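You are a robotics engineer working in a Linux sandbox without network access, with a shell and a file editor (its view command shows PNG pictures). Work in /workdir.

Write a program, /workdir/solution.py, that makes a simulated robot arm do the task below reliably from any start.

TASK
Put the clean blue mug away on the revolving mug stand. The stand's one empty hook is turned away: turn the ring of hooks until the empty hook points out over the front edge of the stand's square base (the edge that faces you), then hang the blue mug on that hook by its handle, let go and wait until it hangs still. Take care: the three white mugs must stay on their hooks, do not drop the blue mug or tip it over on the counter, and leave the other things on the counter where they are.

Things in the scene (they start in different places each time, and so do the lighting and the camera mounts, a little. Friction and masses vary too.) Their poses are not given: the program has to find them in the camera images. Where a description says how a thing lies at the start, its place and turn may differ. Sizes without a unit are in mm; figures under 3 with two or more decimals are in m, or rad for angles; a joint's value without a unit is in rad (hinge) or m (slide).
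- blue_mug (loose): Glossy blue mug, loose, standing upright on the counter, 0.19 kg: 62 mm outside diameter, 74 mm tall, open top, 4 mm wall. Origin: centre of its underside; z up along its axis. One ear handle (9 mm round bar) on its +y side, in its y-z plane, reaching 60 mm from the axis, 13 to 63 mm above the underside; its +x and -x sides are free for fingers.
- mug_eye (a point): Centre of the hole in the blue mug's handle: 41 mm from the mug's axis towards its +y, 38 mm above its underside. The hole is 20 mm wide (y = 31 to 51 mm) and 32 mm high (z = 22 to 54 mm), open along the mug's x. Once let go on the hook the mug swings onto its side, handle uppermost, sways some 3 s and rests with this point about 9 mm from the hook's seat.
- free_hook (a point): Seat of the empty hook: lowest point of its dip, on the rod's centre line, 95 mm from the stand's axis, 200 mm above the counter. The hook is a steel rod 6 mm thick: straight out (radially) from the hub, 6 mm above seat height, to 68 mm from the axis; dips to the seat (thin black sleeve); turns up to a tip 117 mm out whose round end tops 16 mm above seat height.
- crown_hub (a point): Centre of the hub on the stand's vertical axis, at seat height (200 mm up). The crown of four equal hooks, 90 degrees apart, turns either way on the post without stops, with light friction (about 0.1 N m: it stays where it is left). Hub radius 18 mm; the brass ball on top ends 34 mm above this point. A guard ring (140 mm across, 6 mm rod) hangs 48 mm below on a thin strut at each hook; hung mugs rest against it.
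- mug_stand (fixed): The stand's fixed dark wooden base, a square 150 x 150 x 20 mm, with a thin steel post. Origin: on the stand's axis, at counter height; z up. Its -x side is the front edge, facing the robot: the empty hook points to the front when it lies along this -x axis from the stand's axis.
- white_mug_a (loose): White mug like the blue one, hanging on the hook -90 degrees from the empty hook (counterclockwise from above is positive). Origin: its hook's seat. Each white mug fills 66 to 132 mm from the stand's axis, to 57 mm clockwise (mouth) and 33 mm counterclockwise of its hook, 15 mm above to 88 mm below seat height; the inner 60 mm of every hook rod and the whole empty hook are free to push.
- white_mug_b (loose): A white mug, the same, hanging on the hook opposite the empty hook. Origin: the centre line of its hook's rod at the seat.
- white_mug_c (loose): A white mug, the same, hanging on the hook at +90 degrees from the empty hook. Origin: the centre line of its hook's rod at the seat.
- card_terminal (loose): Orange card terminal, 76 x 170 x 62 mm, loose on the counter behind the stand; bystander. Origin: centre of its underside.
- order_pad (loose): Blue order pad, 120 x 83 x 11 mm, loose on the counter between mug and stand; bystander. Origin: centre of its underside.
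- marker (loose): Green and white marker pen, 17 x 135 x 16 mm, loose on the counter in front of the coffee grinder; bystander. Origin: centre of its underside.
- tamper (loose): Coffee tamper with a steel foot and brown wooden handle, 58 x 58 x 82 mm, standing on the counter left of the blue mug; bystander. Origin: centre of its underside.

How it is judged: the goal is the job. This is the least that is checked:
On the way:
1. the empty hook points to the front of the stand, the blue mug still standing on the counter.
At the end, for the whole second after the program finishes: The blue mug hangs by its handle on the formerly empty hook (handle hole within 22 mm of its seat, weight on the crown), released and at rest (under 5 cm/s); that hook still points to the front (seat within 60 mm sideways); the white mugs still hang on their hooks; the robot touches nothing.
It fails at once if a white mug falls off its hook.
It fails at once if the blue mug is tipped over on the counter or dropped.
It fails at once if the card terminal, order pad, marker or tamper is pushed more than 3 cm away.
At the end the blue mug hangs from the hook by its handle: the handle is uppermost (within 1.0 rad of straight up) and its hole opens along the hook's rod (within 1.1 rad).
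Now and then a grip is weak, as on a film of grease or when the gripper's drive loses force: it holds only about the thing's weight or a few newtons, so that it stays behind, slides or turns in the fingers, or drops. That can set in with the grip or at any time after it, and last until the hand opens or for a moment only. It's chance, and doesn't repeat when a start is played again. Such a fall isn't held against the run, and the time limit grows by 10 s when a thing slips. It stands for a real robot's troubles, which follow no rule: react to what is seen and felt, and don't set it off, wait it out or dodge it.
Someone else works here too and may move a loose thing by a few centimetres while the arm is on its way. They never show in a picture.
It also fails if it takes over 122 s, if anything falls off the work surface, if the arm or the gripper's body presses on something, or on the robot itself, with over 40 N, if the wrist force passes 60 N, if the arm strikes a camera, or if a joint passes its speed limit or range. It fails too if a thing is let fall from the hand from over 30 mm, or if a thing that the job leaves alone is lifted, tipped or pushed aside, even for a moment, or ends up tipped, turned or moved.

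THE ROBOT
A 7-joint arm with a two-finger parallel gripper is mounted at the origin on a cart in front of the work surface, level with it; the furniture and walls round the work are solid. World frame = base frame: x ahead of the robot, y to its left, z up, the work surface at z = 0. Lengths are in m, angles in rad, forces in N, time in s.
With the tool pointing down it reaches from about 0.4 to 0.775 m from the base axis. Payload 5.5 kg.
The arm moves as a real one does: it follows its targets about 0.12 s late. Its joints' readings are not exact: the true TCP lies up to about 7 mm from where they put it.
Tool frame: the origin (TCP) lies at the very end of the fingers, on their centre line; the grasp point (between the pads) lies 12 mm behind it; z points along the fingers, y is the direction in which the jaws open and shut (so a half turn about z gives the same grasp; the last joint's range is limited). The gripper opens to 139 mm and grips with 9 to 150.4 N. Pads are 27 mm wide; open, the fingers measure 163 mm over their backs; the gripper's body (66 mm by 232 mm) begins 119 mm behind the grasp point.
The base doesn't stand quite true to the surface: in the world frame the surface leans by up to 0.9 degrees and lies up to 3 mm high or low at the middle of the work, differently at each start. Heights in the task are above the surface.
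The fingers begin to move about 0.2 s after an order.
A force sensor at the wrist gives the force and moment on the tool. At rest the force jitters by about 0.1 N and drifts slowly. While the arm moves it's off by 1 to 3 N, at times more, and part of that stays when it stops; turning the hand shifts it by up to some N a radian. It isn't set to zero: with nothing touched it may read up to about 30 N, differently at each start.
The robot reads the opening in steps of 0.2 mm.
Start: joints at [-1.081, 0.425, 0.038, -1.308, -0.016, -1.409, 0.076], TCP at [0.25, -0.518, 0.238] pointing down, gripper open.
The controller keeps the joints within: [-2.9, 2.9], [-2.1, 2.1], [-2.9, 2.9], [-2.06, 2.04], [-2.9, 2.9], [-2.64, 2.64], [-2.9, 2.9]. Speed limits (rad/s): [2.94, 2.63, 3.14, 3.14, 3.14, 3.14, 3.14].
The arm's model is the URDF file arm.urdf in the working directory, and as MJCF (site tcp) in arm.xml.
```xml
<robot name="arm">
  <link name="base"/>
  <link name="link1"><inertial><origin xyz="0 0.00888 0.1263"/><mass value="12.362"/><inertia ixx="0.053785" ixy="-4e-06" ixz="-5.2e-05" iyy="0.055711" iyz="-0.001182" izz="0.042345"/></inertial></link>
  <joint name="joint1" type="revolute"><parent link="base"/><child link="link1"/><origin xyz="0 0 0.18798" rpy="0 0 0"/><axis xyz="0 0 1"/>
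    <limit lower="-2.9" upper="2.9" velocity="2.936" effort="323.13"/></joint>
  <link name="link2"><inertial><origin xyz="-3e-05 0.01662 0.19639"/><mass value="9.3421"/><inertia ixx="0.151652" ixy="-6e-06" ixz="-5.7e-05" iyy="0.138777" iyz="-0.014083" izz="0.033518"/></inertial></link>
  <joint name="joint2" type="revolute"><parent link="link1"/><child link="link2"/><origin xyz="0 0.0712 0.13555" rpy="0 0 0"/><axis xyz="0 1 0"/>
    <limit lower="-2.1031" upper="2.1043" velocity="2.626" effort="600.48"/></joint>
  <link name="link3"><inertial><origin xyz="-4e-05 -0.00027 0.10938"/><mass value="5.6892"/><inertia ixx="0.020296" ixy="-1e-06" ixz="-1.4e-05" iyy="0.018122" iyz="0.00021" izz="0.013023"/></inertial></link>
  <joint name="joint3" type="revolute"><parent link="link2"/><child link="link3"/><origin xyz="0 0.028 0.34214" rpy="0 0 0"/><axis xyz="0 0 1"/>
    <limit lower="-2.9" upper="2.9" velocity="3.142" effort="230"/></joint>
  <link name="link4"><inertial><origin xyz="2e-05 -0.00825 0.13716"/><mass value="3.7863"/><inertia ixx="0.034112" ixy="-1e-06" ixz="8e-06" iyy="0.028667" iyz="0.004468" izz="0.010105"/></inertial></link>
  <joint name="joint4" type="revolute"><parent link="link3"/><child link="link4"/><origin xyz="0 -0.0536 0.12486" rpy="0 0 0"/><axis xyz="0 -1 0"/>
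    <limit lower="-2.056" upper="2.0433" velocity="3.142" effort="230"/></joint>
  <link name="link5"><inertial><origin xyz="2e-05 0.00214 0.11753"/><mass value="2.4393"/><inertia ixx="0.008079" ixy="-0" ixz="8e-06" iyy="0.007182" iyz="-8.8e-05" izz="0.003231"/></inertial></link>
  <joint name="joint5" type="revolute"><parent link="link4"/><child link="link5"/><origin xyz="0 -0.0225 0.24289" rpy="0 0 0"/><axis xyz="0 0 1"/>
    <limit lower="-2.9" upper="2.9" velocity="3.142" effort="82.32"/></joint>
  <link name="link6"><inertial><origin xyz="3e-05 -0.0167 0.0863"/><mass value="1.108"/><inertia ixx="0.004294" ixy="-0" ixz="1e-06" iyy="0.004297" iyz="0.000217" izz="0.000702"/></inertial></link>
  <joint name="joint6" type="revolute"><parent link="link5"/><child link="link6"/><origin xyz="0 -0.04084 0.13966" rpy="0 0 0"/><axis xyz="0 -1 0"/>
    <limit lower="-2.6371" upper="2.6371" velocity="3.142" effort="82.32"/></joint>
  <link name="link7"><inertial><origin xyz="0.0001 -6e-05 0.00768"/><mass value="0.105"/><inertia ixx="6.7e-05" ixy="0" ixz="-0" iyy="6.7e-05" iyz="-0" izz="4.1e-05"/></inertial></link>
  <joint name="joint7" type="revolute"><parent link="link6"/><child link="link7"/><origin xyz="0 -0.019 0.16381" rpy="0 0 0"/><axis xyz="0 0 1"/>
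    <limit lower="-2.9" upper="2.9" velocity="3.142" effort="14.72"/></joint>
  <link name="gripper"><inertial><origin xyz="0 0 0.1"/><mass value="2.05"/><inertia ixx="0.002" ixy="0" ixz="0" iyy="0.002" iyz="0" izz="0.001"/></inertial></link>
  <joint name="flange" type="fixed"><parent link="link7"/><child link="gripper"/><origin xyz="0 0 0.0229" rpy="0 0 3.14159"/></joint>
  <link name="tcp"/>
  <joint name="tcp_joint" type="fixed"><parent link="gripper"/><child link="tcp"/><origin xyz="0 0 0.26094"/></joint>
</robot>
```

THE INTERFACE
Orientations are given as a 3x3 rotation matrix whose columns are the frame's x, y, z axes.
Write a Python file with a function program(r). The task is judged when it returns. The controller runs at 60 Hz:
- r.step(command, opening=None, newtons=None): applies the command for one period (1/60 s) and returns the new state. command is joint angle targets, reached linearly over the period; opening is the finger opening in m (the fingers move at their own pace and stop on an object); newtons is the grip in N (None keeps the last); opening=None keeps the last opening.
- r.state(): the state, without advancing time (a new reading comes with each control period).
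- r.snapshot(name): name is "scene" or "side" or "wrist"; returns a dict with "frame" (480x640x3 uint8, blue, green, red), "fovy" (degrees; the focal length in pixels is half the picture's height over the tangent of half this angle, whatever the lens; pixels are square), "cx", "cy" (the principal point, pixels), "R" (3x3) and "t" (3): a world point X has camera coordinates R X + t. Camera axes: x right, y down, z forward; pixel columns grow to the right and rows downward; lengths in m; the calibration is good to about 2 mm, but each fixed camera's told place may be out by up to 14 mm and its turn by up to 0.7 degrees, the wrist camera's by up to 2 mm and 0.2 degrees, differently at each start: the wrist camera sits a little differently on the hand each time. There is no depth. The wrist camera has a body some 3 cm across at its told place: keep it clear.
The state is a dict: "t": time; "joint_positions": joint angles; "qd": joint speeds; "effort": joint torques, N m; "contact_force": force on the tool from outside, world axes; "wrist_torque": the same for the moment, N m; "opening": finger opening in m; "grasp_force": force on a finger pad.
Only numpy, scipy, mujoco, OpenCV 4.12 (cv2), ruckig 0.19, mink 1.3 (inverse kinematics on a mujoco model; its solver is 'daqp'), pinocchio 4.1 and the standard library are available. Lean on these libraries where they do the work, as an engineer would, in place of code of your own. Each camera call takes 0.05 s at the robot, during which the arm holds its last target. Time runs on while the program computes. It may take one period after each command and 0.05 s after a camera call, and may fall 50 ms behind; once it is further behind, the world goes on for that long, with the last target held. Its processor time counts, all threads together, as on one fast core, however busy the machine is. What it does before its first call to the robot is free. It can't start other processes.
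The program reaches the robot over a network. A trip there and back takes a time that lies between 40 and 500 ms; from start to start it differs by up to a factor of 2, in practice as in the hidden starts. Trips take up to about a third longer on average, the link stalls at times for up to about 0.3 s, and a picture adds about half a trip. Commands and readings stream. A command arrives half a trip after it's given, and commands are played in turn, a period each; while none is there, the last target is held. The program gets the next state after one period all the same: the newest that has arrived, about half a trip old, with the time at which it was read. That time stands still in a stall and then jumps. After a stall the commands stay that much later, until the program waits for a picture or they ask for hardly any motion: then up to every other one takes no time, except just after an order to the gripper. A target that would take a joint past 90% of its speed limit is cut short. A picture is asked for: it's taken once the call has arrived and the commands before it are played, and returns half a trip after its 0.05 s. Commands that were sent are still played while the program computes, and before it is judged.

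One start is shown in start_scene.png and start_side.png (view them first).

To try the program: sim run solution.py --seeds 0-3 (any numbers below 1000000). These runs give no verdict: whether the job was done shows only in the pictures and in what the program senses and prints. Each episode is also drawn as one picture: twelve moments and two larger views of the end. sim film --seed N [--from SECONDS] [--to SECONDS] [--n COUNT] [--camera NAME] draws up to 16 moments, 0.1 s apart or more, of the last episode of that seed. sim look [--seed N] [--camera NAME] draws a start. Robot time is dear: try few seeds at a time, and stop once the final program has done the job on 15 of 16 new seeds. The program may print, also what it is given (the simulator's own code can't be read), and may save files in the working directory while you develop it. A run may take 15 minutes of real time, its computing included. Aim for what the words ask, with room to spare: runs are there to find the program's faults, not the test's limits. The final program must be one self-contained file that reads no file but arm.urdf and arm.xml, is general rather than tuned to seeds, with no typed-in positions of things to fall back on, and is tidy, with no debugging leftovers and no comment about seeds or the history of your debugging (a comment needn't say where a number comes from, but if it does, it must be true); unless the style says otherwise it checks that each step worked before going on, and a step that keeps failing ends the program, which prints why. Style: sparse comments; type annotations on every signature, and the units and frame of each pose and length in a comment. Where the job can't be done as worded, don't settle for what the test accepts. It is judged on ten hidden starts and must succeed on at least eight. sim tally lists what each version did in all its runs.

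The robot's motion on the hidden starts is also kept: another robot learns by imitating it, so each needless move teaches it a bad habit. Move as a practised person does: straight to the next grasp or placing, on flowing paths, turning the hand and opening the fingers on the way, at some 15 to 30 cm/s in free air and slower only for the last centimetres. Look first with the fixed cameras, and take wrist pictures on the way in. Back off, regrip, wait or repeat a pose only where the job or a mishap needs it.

View /workdir/start_scene.png

View /workdir/start_side.png

```bash
cd /workdir; ls -la; cat arm.xml; sim --help; nproc; python -V
```

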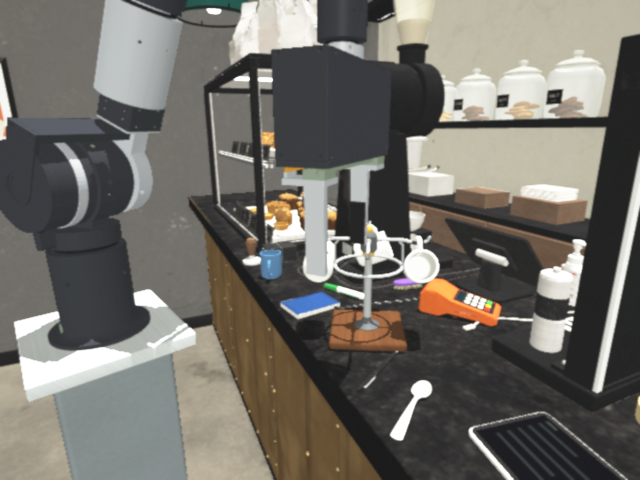

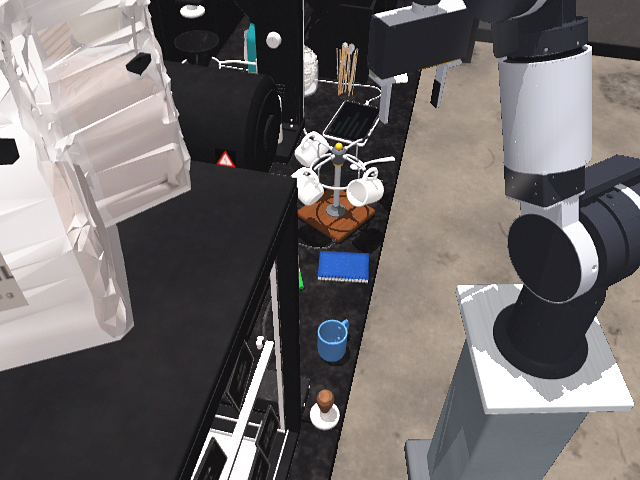

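```text
total 828
drwxr-xr-x  3 agent agent   4096 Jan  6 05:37 .
drwxr-xr-x 23 root  root    4096 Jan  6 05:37 ..
-rw-r--r--  1 agent agent   3478 Jan  1  1970 arm.urdf
-rw-r--r--  1 agent agent   2420 Jan  1  1970 arm.xml
drwxr-xr-x  2 agent agent   4096 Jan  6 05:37 pics
-rw-r--r--  1 agent agent 362201 Jan  1  1970 start_scene.png
-rw-r--r--  1 agent agent 459716 Jan  1  1970 start_side.png
<mujoco model="arm">
  <compiler angle="radian" eulerseq="XYZ"/>
  <worldbody>
    <body name="link1" pos="0 0 0.18798" euler="0 0 0">
      <joint name="joint1" axis="0 0 1" range="-2.9 2.9" armature="12.3"/>
      <inertial pos="0 0.00888 0.1263" mass="12.362" fullinertia="0.053785 0.055711 0.042345 -4e-06 -5.2e-05 -0.001182"/>
      <body name="link2" pos="0 0.0712 0.13555" euler="0 0 0">
        <joint name="joint2" axis="0 1 0" range="-2.1031 2.1043" armature="34"/>
        <inertial pos="-3e-05 0.01662 0.19639" mass="9.3421" fullinertia="0.151652 0.138777 0.033518 -6e-06 -5.7e-05 -0.014083"/>
        <body name="link3" pos="0 0.028 0.34214" euler="0 0 0">
          <joint name="joint3" axis="0 0 1" range="-2.9 2.9" armature="4.43"/>
          <inertial pos="-4e-05 -0.00027 0.10938" mass="5.6892" fullinertia="0.020296 0.018122 0.013023 -1e-06 -1.4e-05 0.00021"/>
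          <body name="link4" pos="0 -0.0536 0.12486" euler="0 0 0">
            <joint name="joint4" axis="0 -1 0" range="-2.056 2.0433" armature="3.27"/>
            <inertial pos="2e-05 -0.00825 0.13716" mass="3.7863" fullinertia="0.034112 0.028667 0.010105 -1e-06 8e-06 0.004468"/>
            <body name="link5" pos="0 -0.0225 0.24289" euler="0 0 0">
              <joint name="joint5" axis="0 0 1" range="-2.9 2.9" armature="0.524"/>
              <inertial pos="2e-05 0.00214 0.11753" mass="2.4393" fullinertia="0.008079 0.007182 0.003231 -0 8e-06 -8.8e-05"/>
              <body name="link6" pos="0 -0.04084 0.13966" euler="0 0 0">
                <joint name="joint6" axis="0 -1 0" range="-2.6371 2.6371" armature="0.489"/>
                <inertial pos="3e-05 -0.0167 0.0863" mass="1.108" fullinertia="0.004294 0.004297 0.000702 -0 1e-06 0.000217"/>
                <body name="link7" pos="0 -0.019 0.16381" euler="0 0 0">
                  <joint name="joint7" axis="0 0 1" range="-2.9 2.9" armature="0.0973"/>
                  <inertial pos="0.0001 -6e-05 0.00768" mass="0.105" fullinertia="6.7e-05 6.7e-05 4.1e-05 0 -0 -0"/>
                  <body name="gripper" pos="0 0 0.0229" euler="0 0 3.14159">
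                    <inertial pos="0 0 0.100" mass="2.05" diaginertia="0.002 0.002 0.001"/>
                    <site name="tcp" pos="0 0 0.26094"/>
                  </body>
                </body>
              </body>
            </body>
          </body>
        </body>
      </body>
    </body>
  </worldbody>
</mujoco>usage: sim [-h] {run,look,film,tally} ...

positional arguments:
  {run,look,film,tally}

options:
  -h, --help            show this help message and exit
4
Python 3.13.15
```

```bash
cd /workdir; for c in run look film tally; do sim $c --help; done; ls pics; sim tally
```

```text
usage: sim run [-h] [--seeds SEEDS] [--film] program

positional arguments:
  program

options:
  -h, --help     show this help message and exit
  --seeds SEEDS
  --film
usage: sim look [-h] [--seed SEED] [--camera CAMERA]

options:
  -h, --help       show this help message and exit
  --seed SEED
  --camera CAMERA
usage: sim film [-h] [--seed SEED] [--from START] [--to STOP] [--n N]
                [--camera CAMERA]

options:
  -h, --help       show this help message and exit
  --seed SEED
  --from START
  --to STOP
  --n N
  --camera CAMERA
usage: sim tally [-h] [program]

positional arguments:
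  program

options:
  -h, --help  show this help message and exit
no runs yet
```

```bash
cd /workdir; for s in 0 1 2 3 4 5; do sim look --seed $s; done; sim look --seed 0 --camera wrist; ls pics
```

```text
picture: /workdir/pics/look_1.png
picture: /workdir/pics/look_2.png
picture: /workdir/pics/look_3.png
picture: /workdir/pics/look_4.png
picture: /workdir/pics/look_5.png
picture: /workdir/pics/look_6.png
picture: /workdir/pics/look_7.png
look_1.png
look_2.png
look_3.png
look_4.png
look_5.png
look_6.png
look_7.png
```

```bash
cd /workdir; python -c "
import cv2
for i in range(1,8): print(cv2.imread(f'pics/look_{i}.png').shape)"
```

View /workdir/pics/look_1.png

View /workdir/pics/look_7.png

```text
(480, 640, 3)
(480, 640, 3)
(480, 640, 3)
(480, 640, 3)
(480, 640, 3)
(480, 640, 3)
(480, 640, 3)
```

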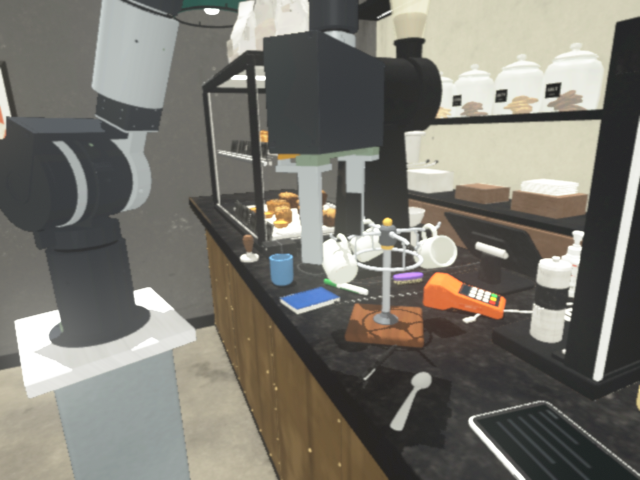

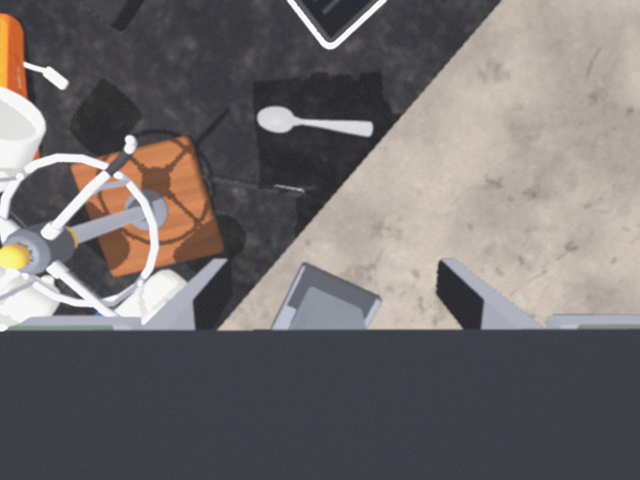

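```bash
cd /workdir; for s in 0 1 2 3 4 5 6 7 8 9 10 11; do for c in side wrist scene; do p=$(sim look --seed $s --camera $c | awk '{print $2}'); mkdir -p looks; mv $p looks/${c}_$s.png; done; done; python -c "
import cv2,numpy as np
def mont(c,crop,sc,cols):
    ims=[cv2.resize(cv2.imread(f'looks/{c}_{s}.png')[crop],None,fx=sc,fy=sc) for s in range(12)]
    cv2.imwrite(f'm_{c}.png',np.vstack([np.hstack(ims[i:i+cols]) for i in range(0,12,cols)]))
mont('side',np.s_[90:450,250:430],1.6,6)
mont('wrist',np.s_[0:340,0:400],1,4)
mont('scene',np.s_[190:380,220:520],1.6,4)
"
```

View /workdir/m_side.png

View /workdir/m_wrist.png

View /workdir/m_scene.png

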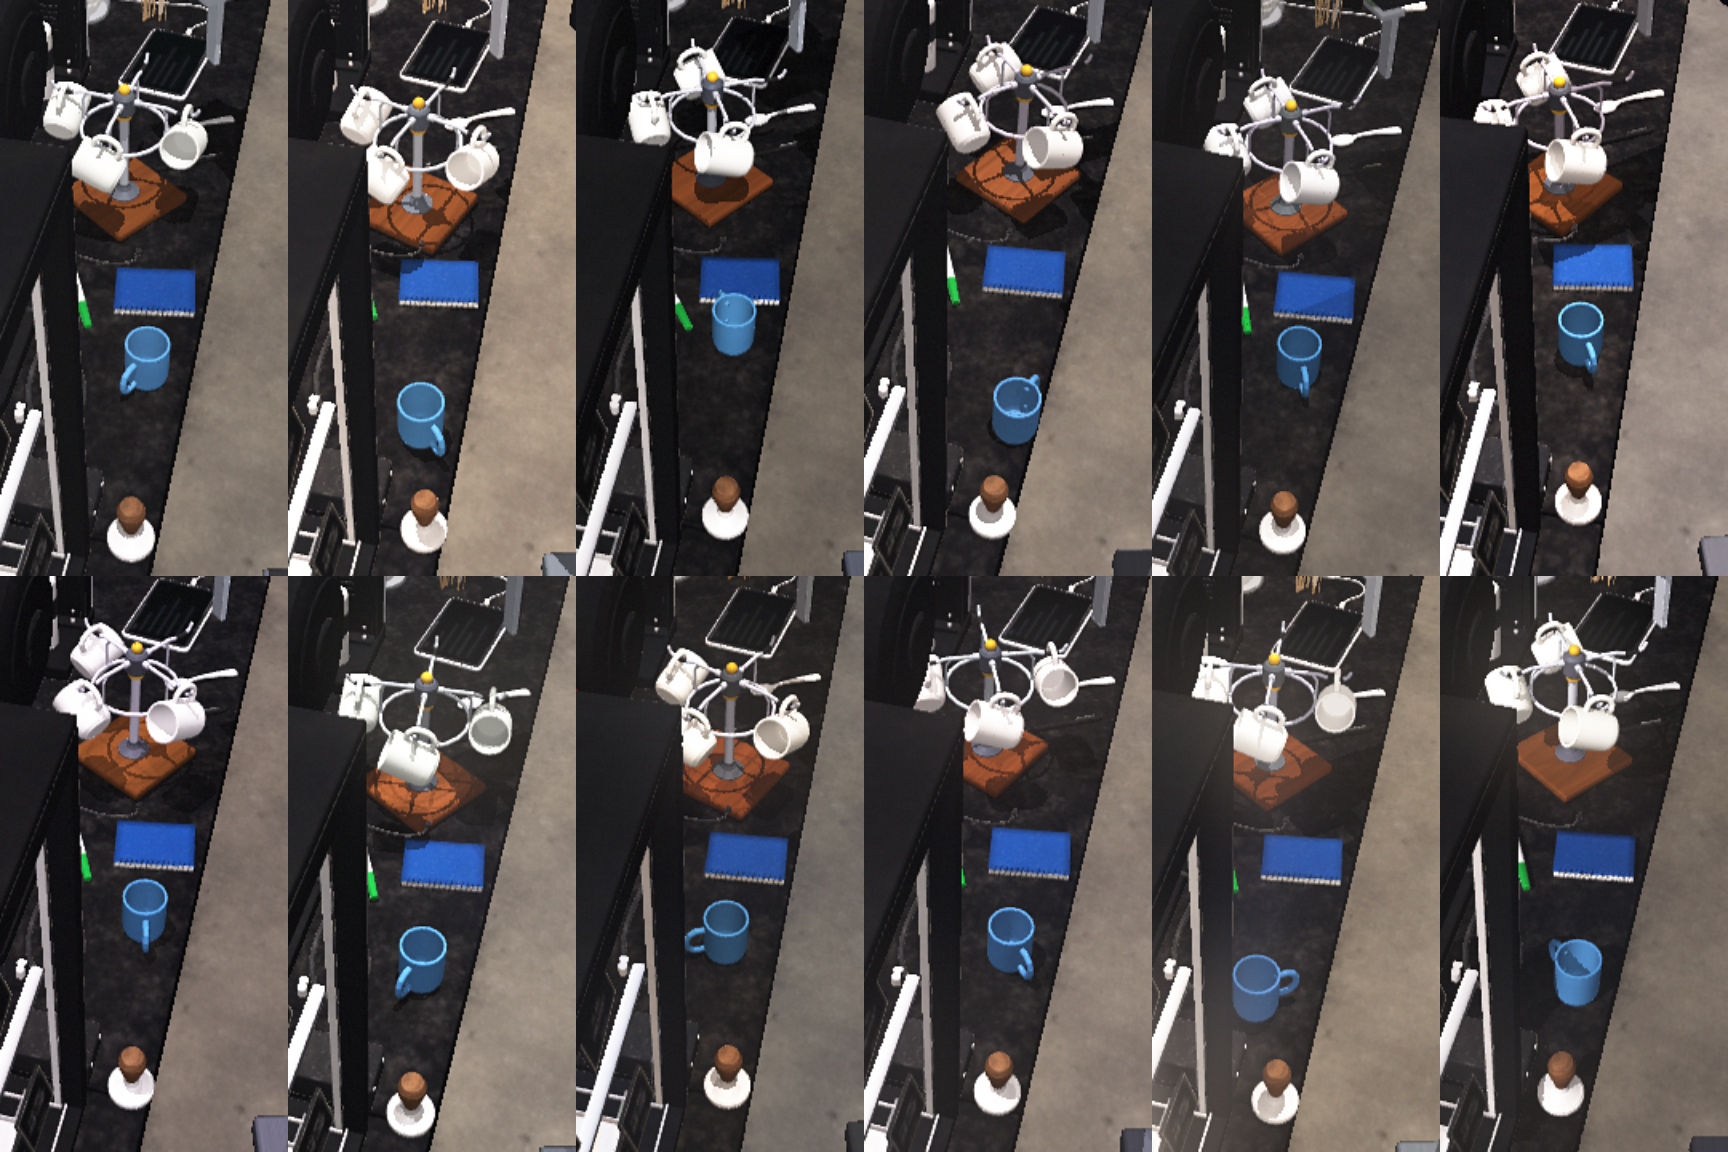

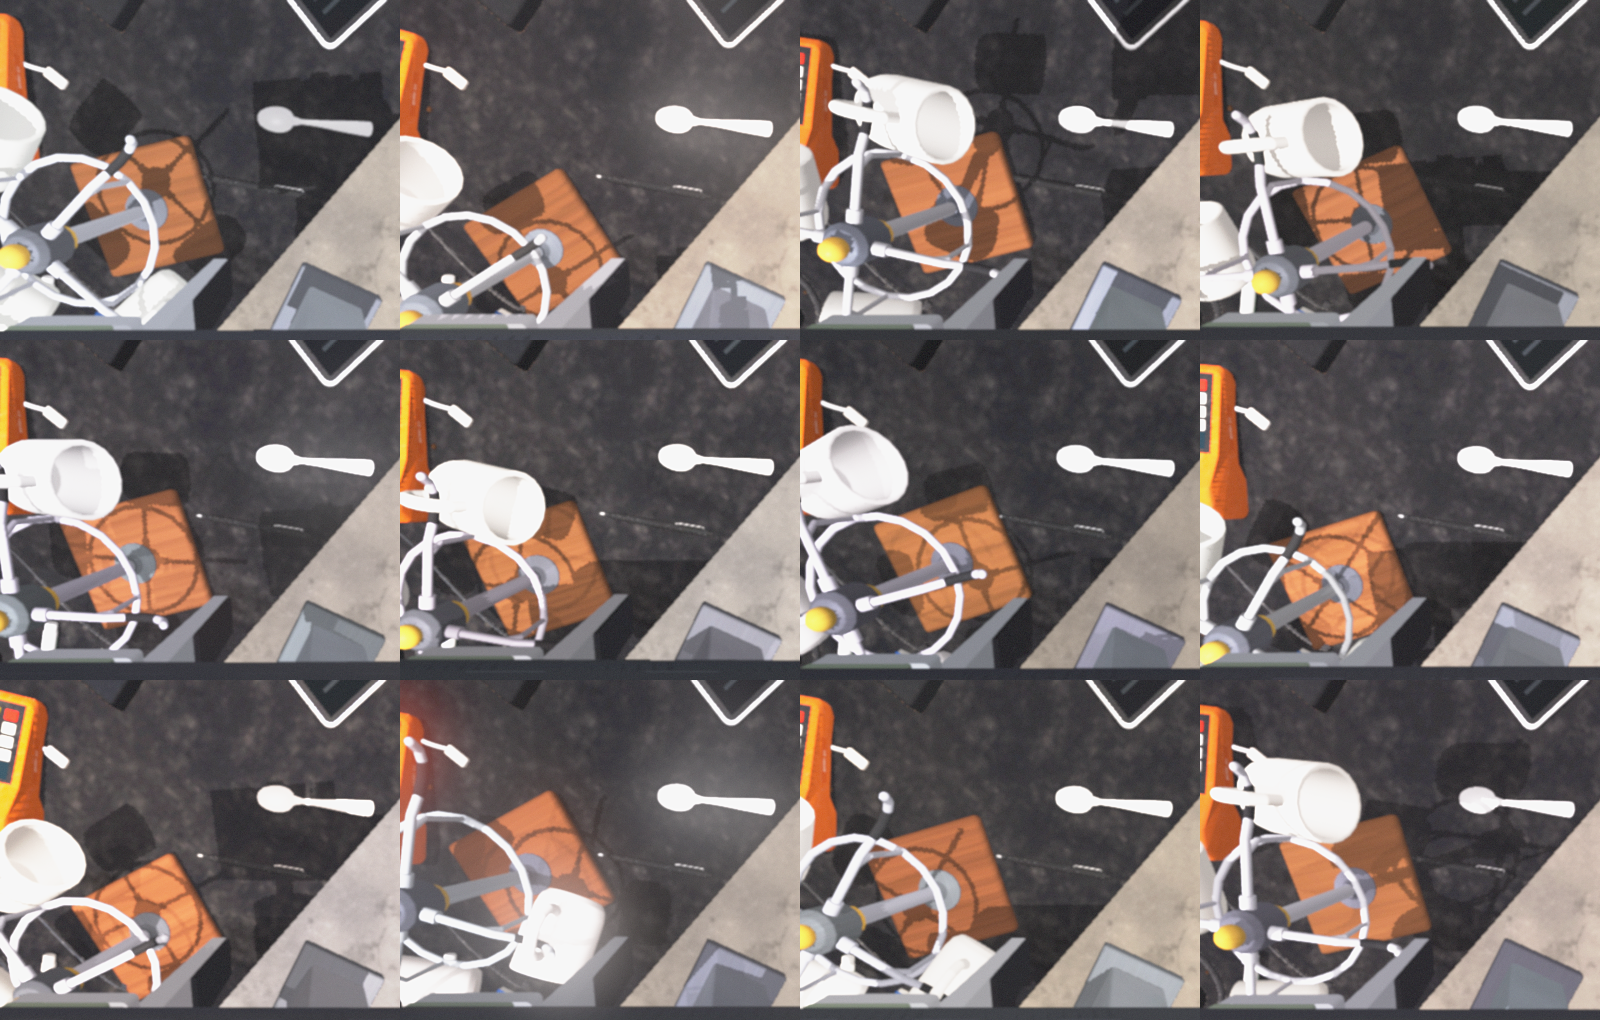

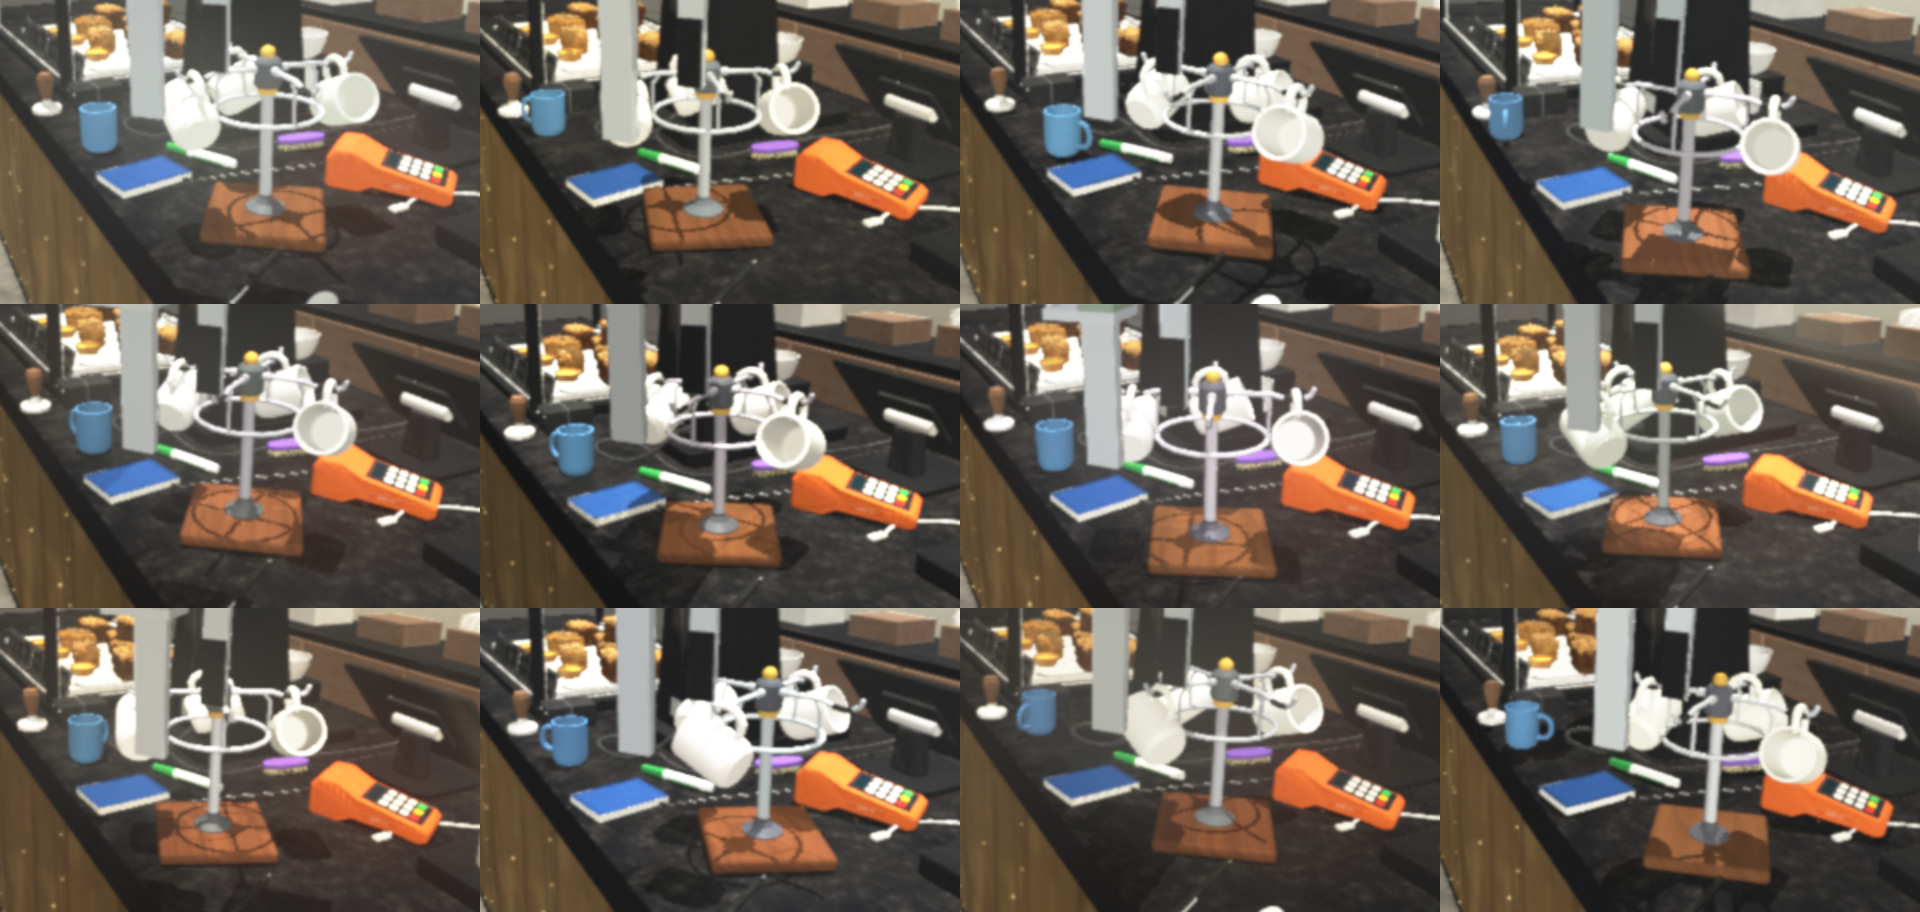

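```bash
cd /workdir; mkdir -p data; cat > probe.py <<'E'
import numpy as np, pickle, time
def program(r):
    s=r.state(); print(s)
    out={}
    for n in ['scene','side','wrist']:
        p=r.snapshot(n); out[n]=p
        print(n,r.state()['t'],{k:v for k,v in p.items() if k!='frame'}, -np.array(p['R']).T@np.array(p['t']))
    out['s']=s
    q=np.array(s['joint_positions'])
    for i in range(20):
        s=r.step(q); print(round(s['t'],3),end=' ')
    print(s)
    pickle.dump(out,open('data/probe.pkl','wb'))
E
sim run probe.py --seeds 0
```

```text
seed 0: ran (3.3 s)
  peaks (forces smoothed over 0.04 s; joint_speed as a share of its limit): {'wrist_N': 0.03, 'joint_speed': 0.0}
  printed:
    {'t': 0.0, 'joint_positions': array([-1.0814006 ,  0.42478175,  0.03768004, -1.30898269, -0.01553051,
           -1.40881793,  0.07640868]), 'qd': array([-5.45046057e-04, -3.09928840e-04, -7.64498052e-04,  4.74166494e-04,
            3.26518077e-04,  9.23716095e-04,  7.05320716e-05]), 'effort': array([-3.42489189e-01, -7.18554655e+01, -3.12465271e+00,  2.58158312e+01,
           -1.88469975e+00, -8.63520680e-03,  4.16015889e-03]), 'contact_force': array([ 2.32283448,  4.46432368, -7.47773143]), 'wrist_torque': array([ 0.13673323, -0.0108744 ,  0.03444711]), 'grasp_force': 0.0, 'opening': 0.13869}
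    scene 0.35 {'fovy': 61.878627949677636, 'cx': 320.2820057886708, 'cy': 240.5196835451327, 'R': array([[ 0.77301144, -0.632956  , -0.04266171],
           [-0.19556858, -0.17378935, -0.96516848],
           [ 0.60349503,  0.75442956, -0.25812745]]), 't': array([-0.48719531,  0.20278797,  0.89413121])} [-0.12333724 -0.94768983  0.40573978]
    side 0.875 {'fovy': 43.582015342032335, 'cx': 314.4840274984997, 'cy': 242.71993807061753, 'R': array([[-0.9995054 ,  0.03138658, -0.00196034],
           [ 0.02401611,  0.72157717, -0.69191735],
           [-0.02030238, -0.69162221, -0.72197406]]), 't': array([0.49174598, 0.20815415, 1.30817561])} [0.51306279 0.73912979 1.08945831]
    wrist 1.3667 {'fovy': 65.7418972294377, 'cx': 323.00051309371474, 'cy': 237.68209493791983, 'R': array([[-9.00564304e-01, -4.34722692e-01,  3.38989403e-04],
           [-4.22596211e-01,  8.75625652e-01,  2.33863551e-01],
           [-1.01962620e-01,  2.10465911e-01, -9.72269368e-01]]), 't': array([0.00637315, 0.52802903, 0.62010998])} [ 0.29211054 -0.59009722  0.47942503]
    1.383 1.4 1.417 1.433 1.433 1.433 1.442 1.458 1.475 1.492 1.508 1.525 1.542 1.558 1.558 1.567 1.583 1.6 1.617 1.633 {'t': 1.6333, 'joint_positions': array([-1.08138534,  0.42478267,  0.03767108, -1.30898278, -0.0155393 ,
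           -1.40880609,  0.07639893]), 'qd': array([ 4.63757161e-04, -2.02259512e-04, -3.91250463e-05, -4.54440844e-04,
           -5.82914232e-04,  6.61639200e-04, -3.36774411e-04]), 'effort': array([-3.38820458e-01, -7.19456268e+01, -3.12333248e+00,  2.58180883e+01,
           -1.88512845e+00, -1.04158202e-02,  6.22890932e-03]), 'contact_force': array([ 2.20547199,  4.34400922, -7.3308189 ]), 'wrist_torque': array([ 0.13986803, -0.01046661,  0.03575553]), 'grasp_force': 0.0, 'opening': 0.13869}
seed 0 drawn, picture: /workdir/pics/film_1_0.png
1 run
```

```bash
cd /workdir; cat > geo.py <<'E'
import numpy as np, pickle, mujoco, cv2
np.set_printoptions(precision=4,suppress=True)
m=mujoco.MjModel.from_xml_path('arm.xml'); d=mujoco.MjData(m)
def fk(q):
    d.qpos[:]=q; mujoco.mj_kinematics(m,d); return d.site_xpos[0].copy(), d.site_xmat[0].reshape(3,3).copy()
def ray(p,u,v):
    f=240/np.tan(np.radians(p['fovy'])/2); R=p['R']
    return -R.T@p['t'], R.T@np.array([(u-p['cx'])/f,(v-p['cy'])/f,1])
def onz(p,u,v,z):
    o,w=ray(p,u,v); return o+w*(z-o[2])/w[2]
def tri(l):
    A=np.zeros((3,3));b=np.zeros(3)
    for p,u,v in l:
        o,w=ray(p,u,v);w/=np.linalg.norm(w);P=np.eye(3)-np.outer(w,w);A+=P;b+=P@o
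    return np.linalg.solve(A,b)
E
python -c "
from geo import *
o=pickle.load(open('data/probe.pkl','rb'))
p,R=fk(o['s']['joint_positions']);print(p,R)
w=o['wrist'];print(R.T@(-w['R'].T@w['t']-p), R.T@w['R'].T)
for n in ['scene','side','wrist']: cv2.imwrite(f'p_{n}.png',cv2.resize(o[n]['frame'],None,fx=2,fy=2,interpolation=cv2.INTER_CUBIC))
S=o['side'];C=o['scene']
print('ball',onz(S,328,146,.226),onz(w,13,257,.226),onz(C,387,222,.226),tri([(S,328,146),(C,387,222)]))
print('mug',onz(S,342,305,.074))
print('edge',onz(w,500,0,0),onz(w,225,328,0))
for u,v in [(190,137),(222,252),(113,275),(72,170)]: print(onz(w,u,v,.02))
print(onz(w,131,142,.213))
"
```

View /workdir/pics/film_1_0.png

View /workdir/p_side.png

View /workdir/p_scene.png

```text
[ 0.2499 -0.5174  0.2382] [[ 0.4348 -0.9005 -0.0002]
 [-0.9005 -0.4348  0.0007]
 [-0.0007 -0.0001 -1.    ]]
[ 0.0836 -0.0064 -0.2413] [[-0.0001 -0.9724 -0.2332]
 [ 1.     -0.0002  0.0004]
 [-0.0005 -0.2332  0.9724]]
ball [ 0.4471 -0.4024  0.226 ] [ 0.4578 -0.4268  0.226 ] [ 0.4807 -0.4124  0.226 ] [ 0.4543 -0.4223  0.2236]
mug [ 0.4317 -0.048   0.074 ]
edge [ 0.1807 -0.8282  0.    ] [ 0.3093 -0.3083  0.    ]
[ 0.4407 -0.533   0.02  ]
[ 0.3525 -0.4172  0.02  ]
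[ 0.4687 -0.3266  0.02  ]
[ 0.5563 -0.4341  0.02  ]
[ 0.414 -0.536  0.213]
```

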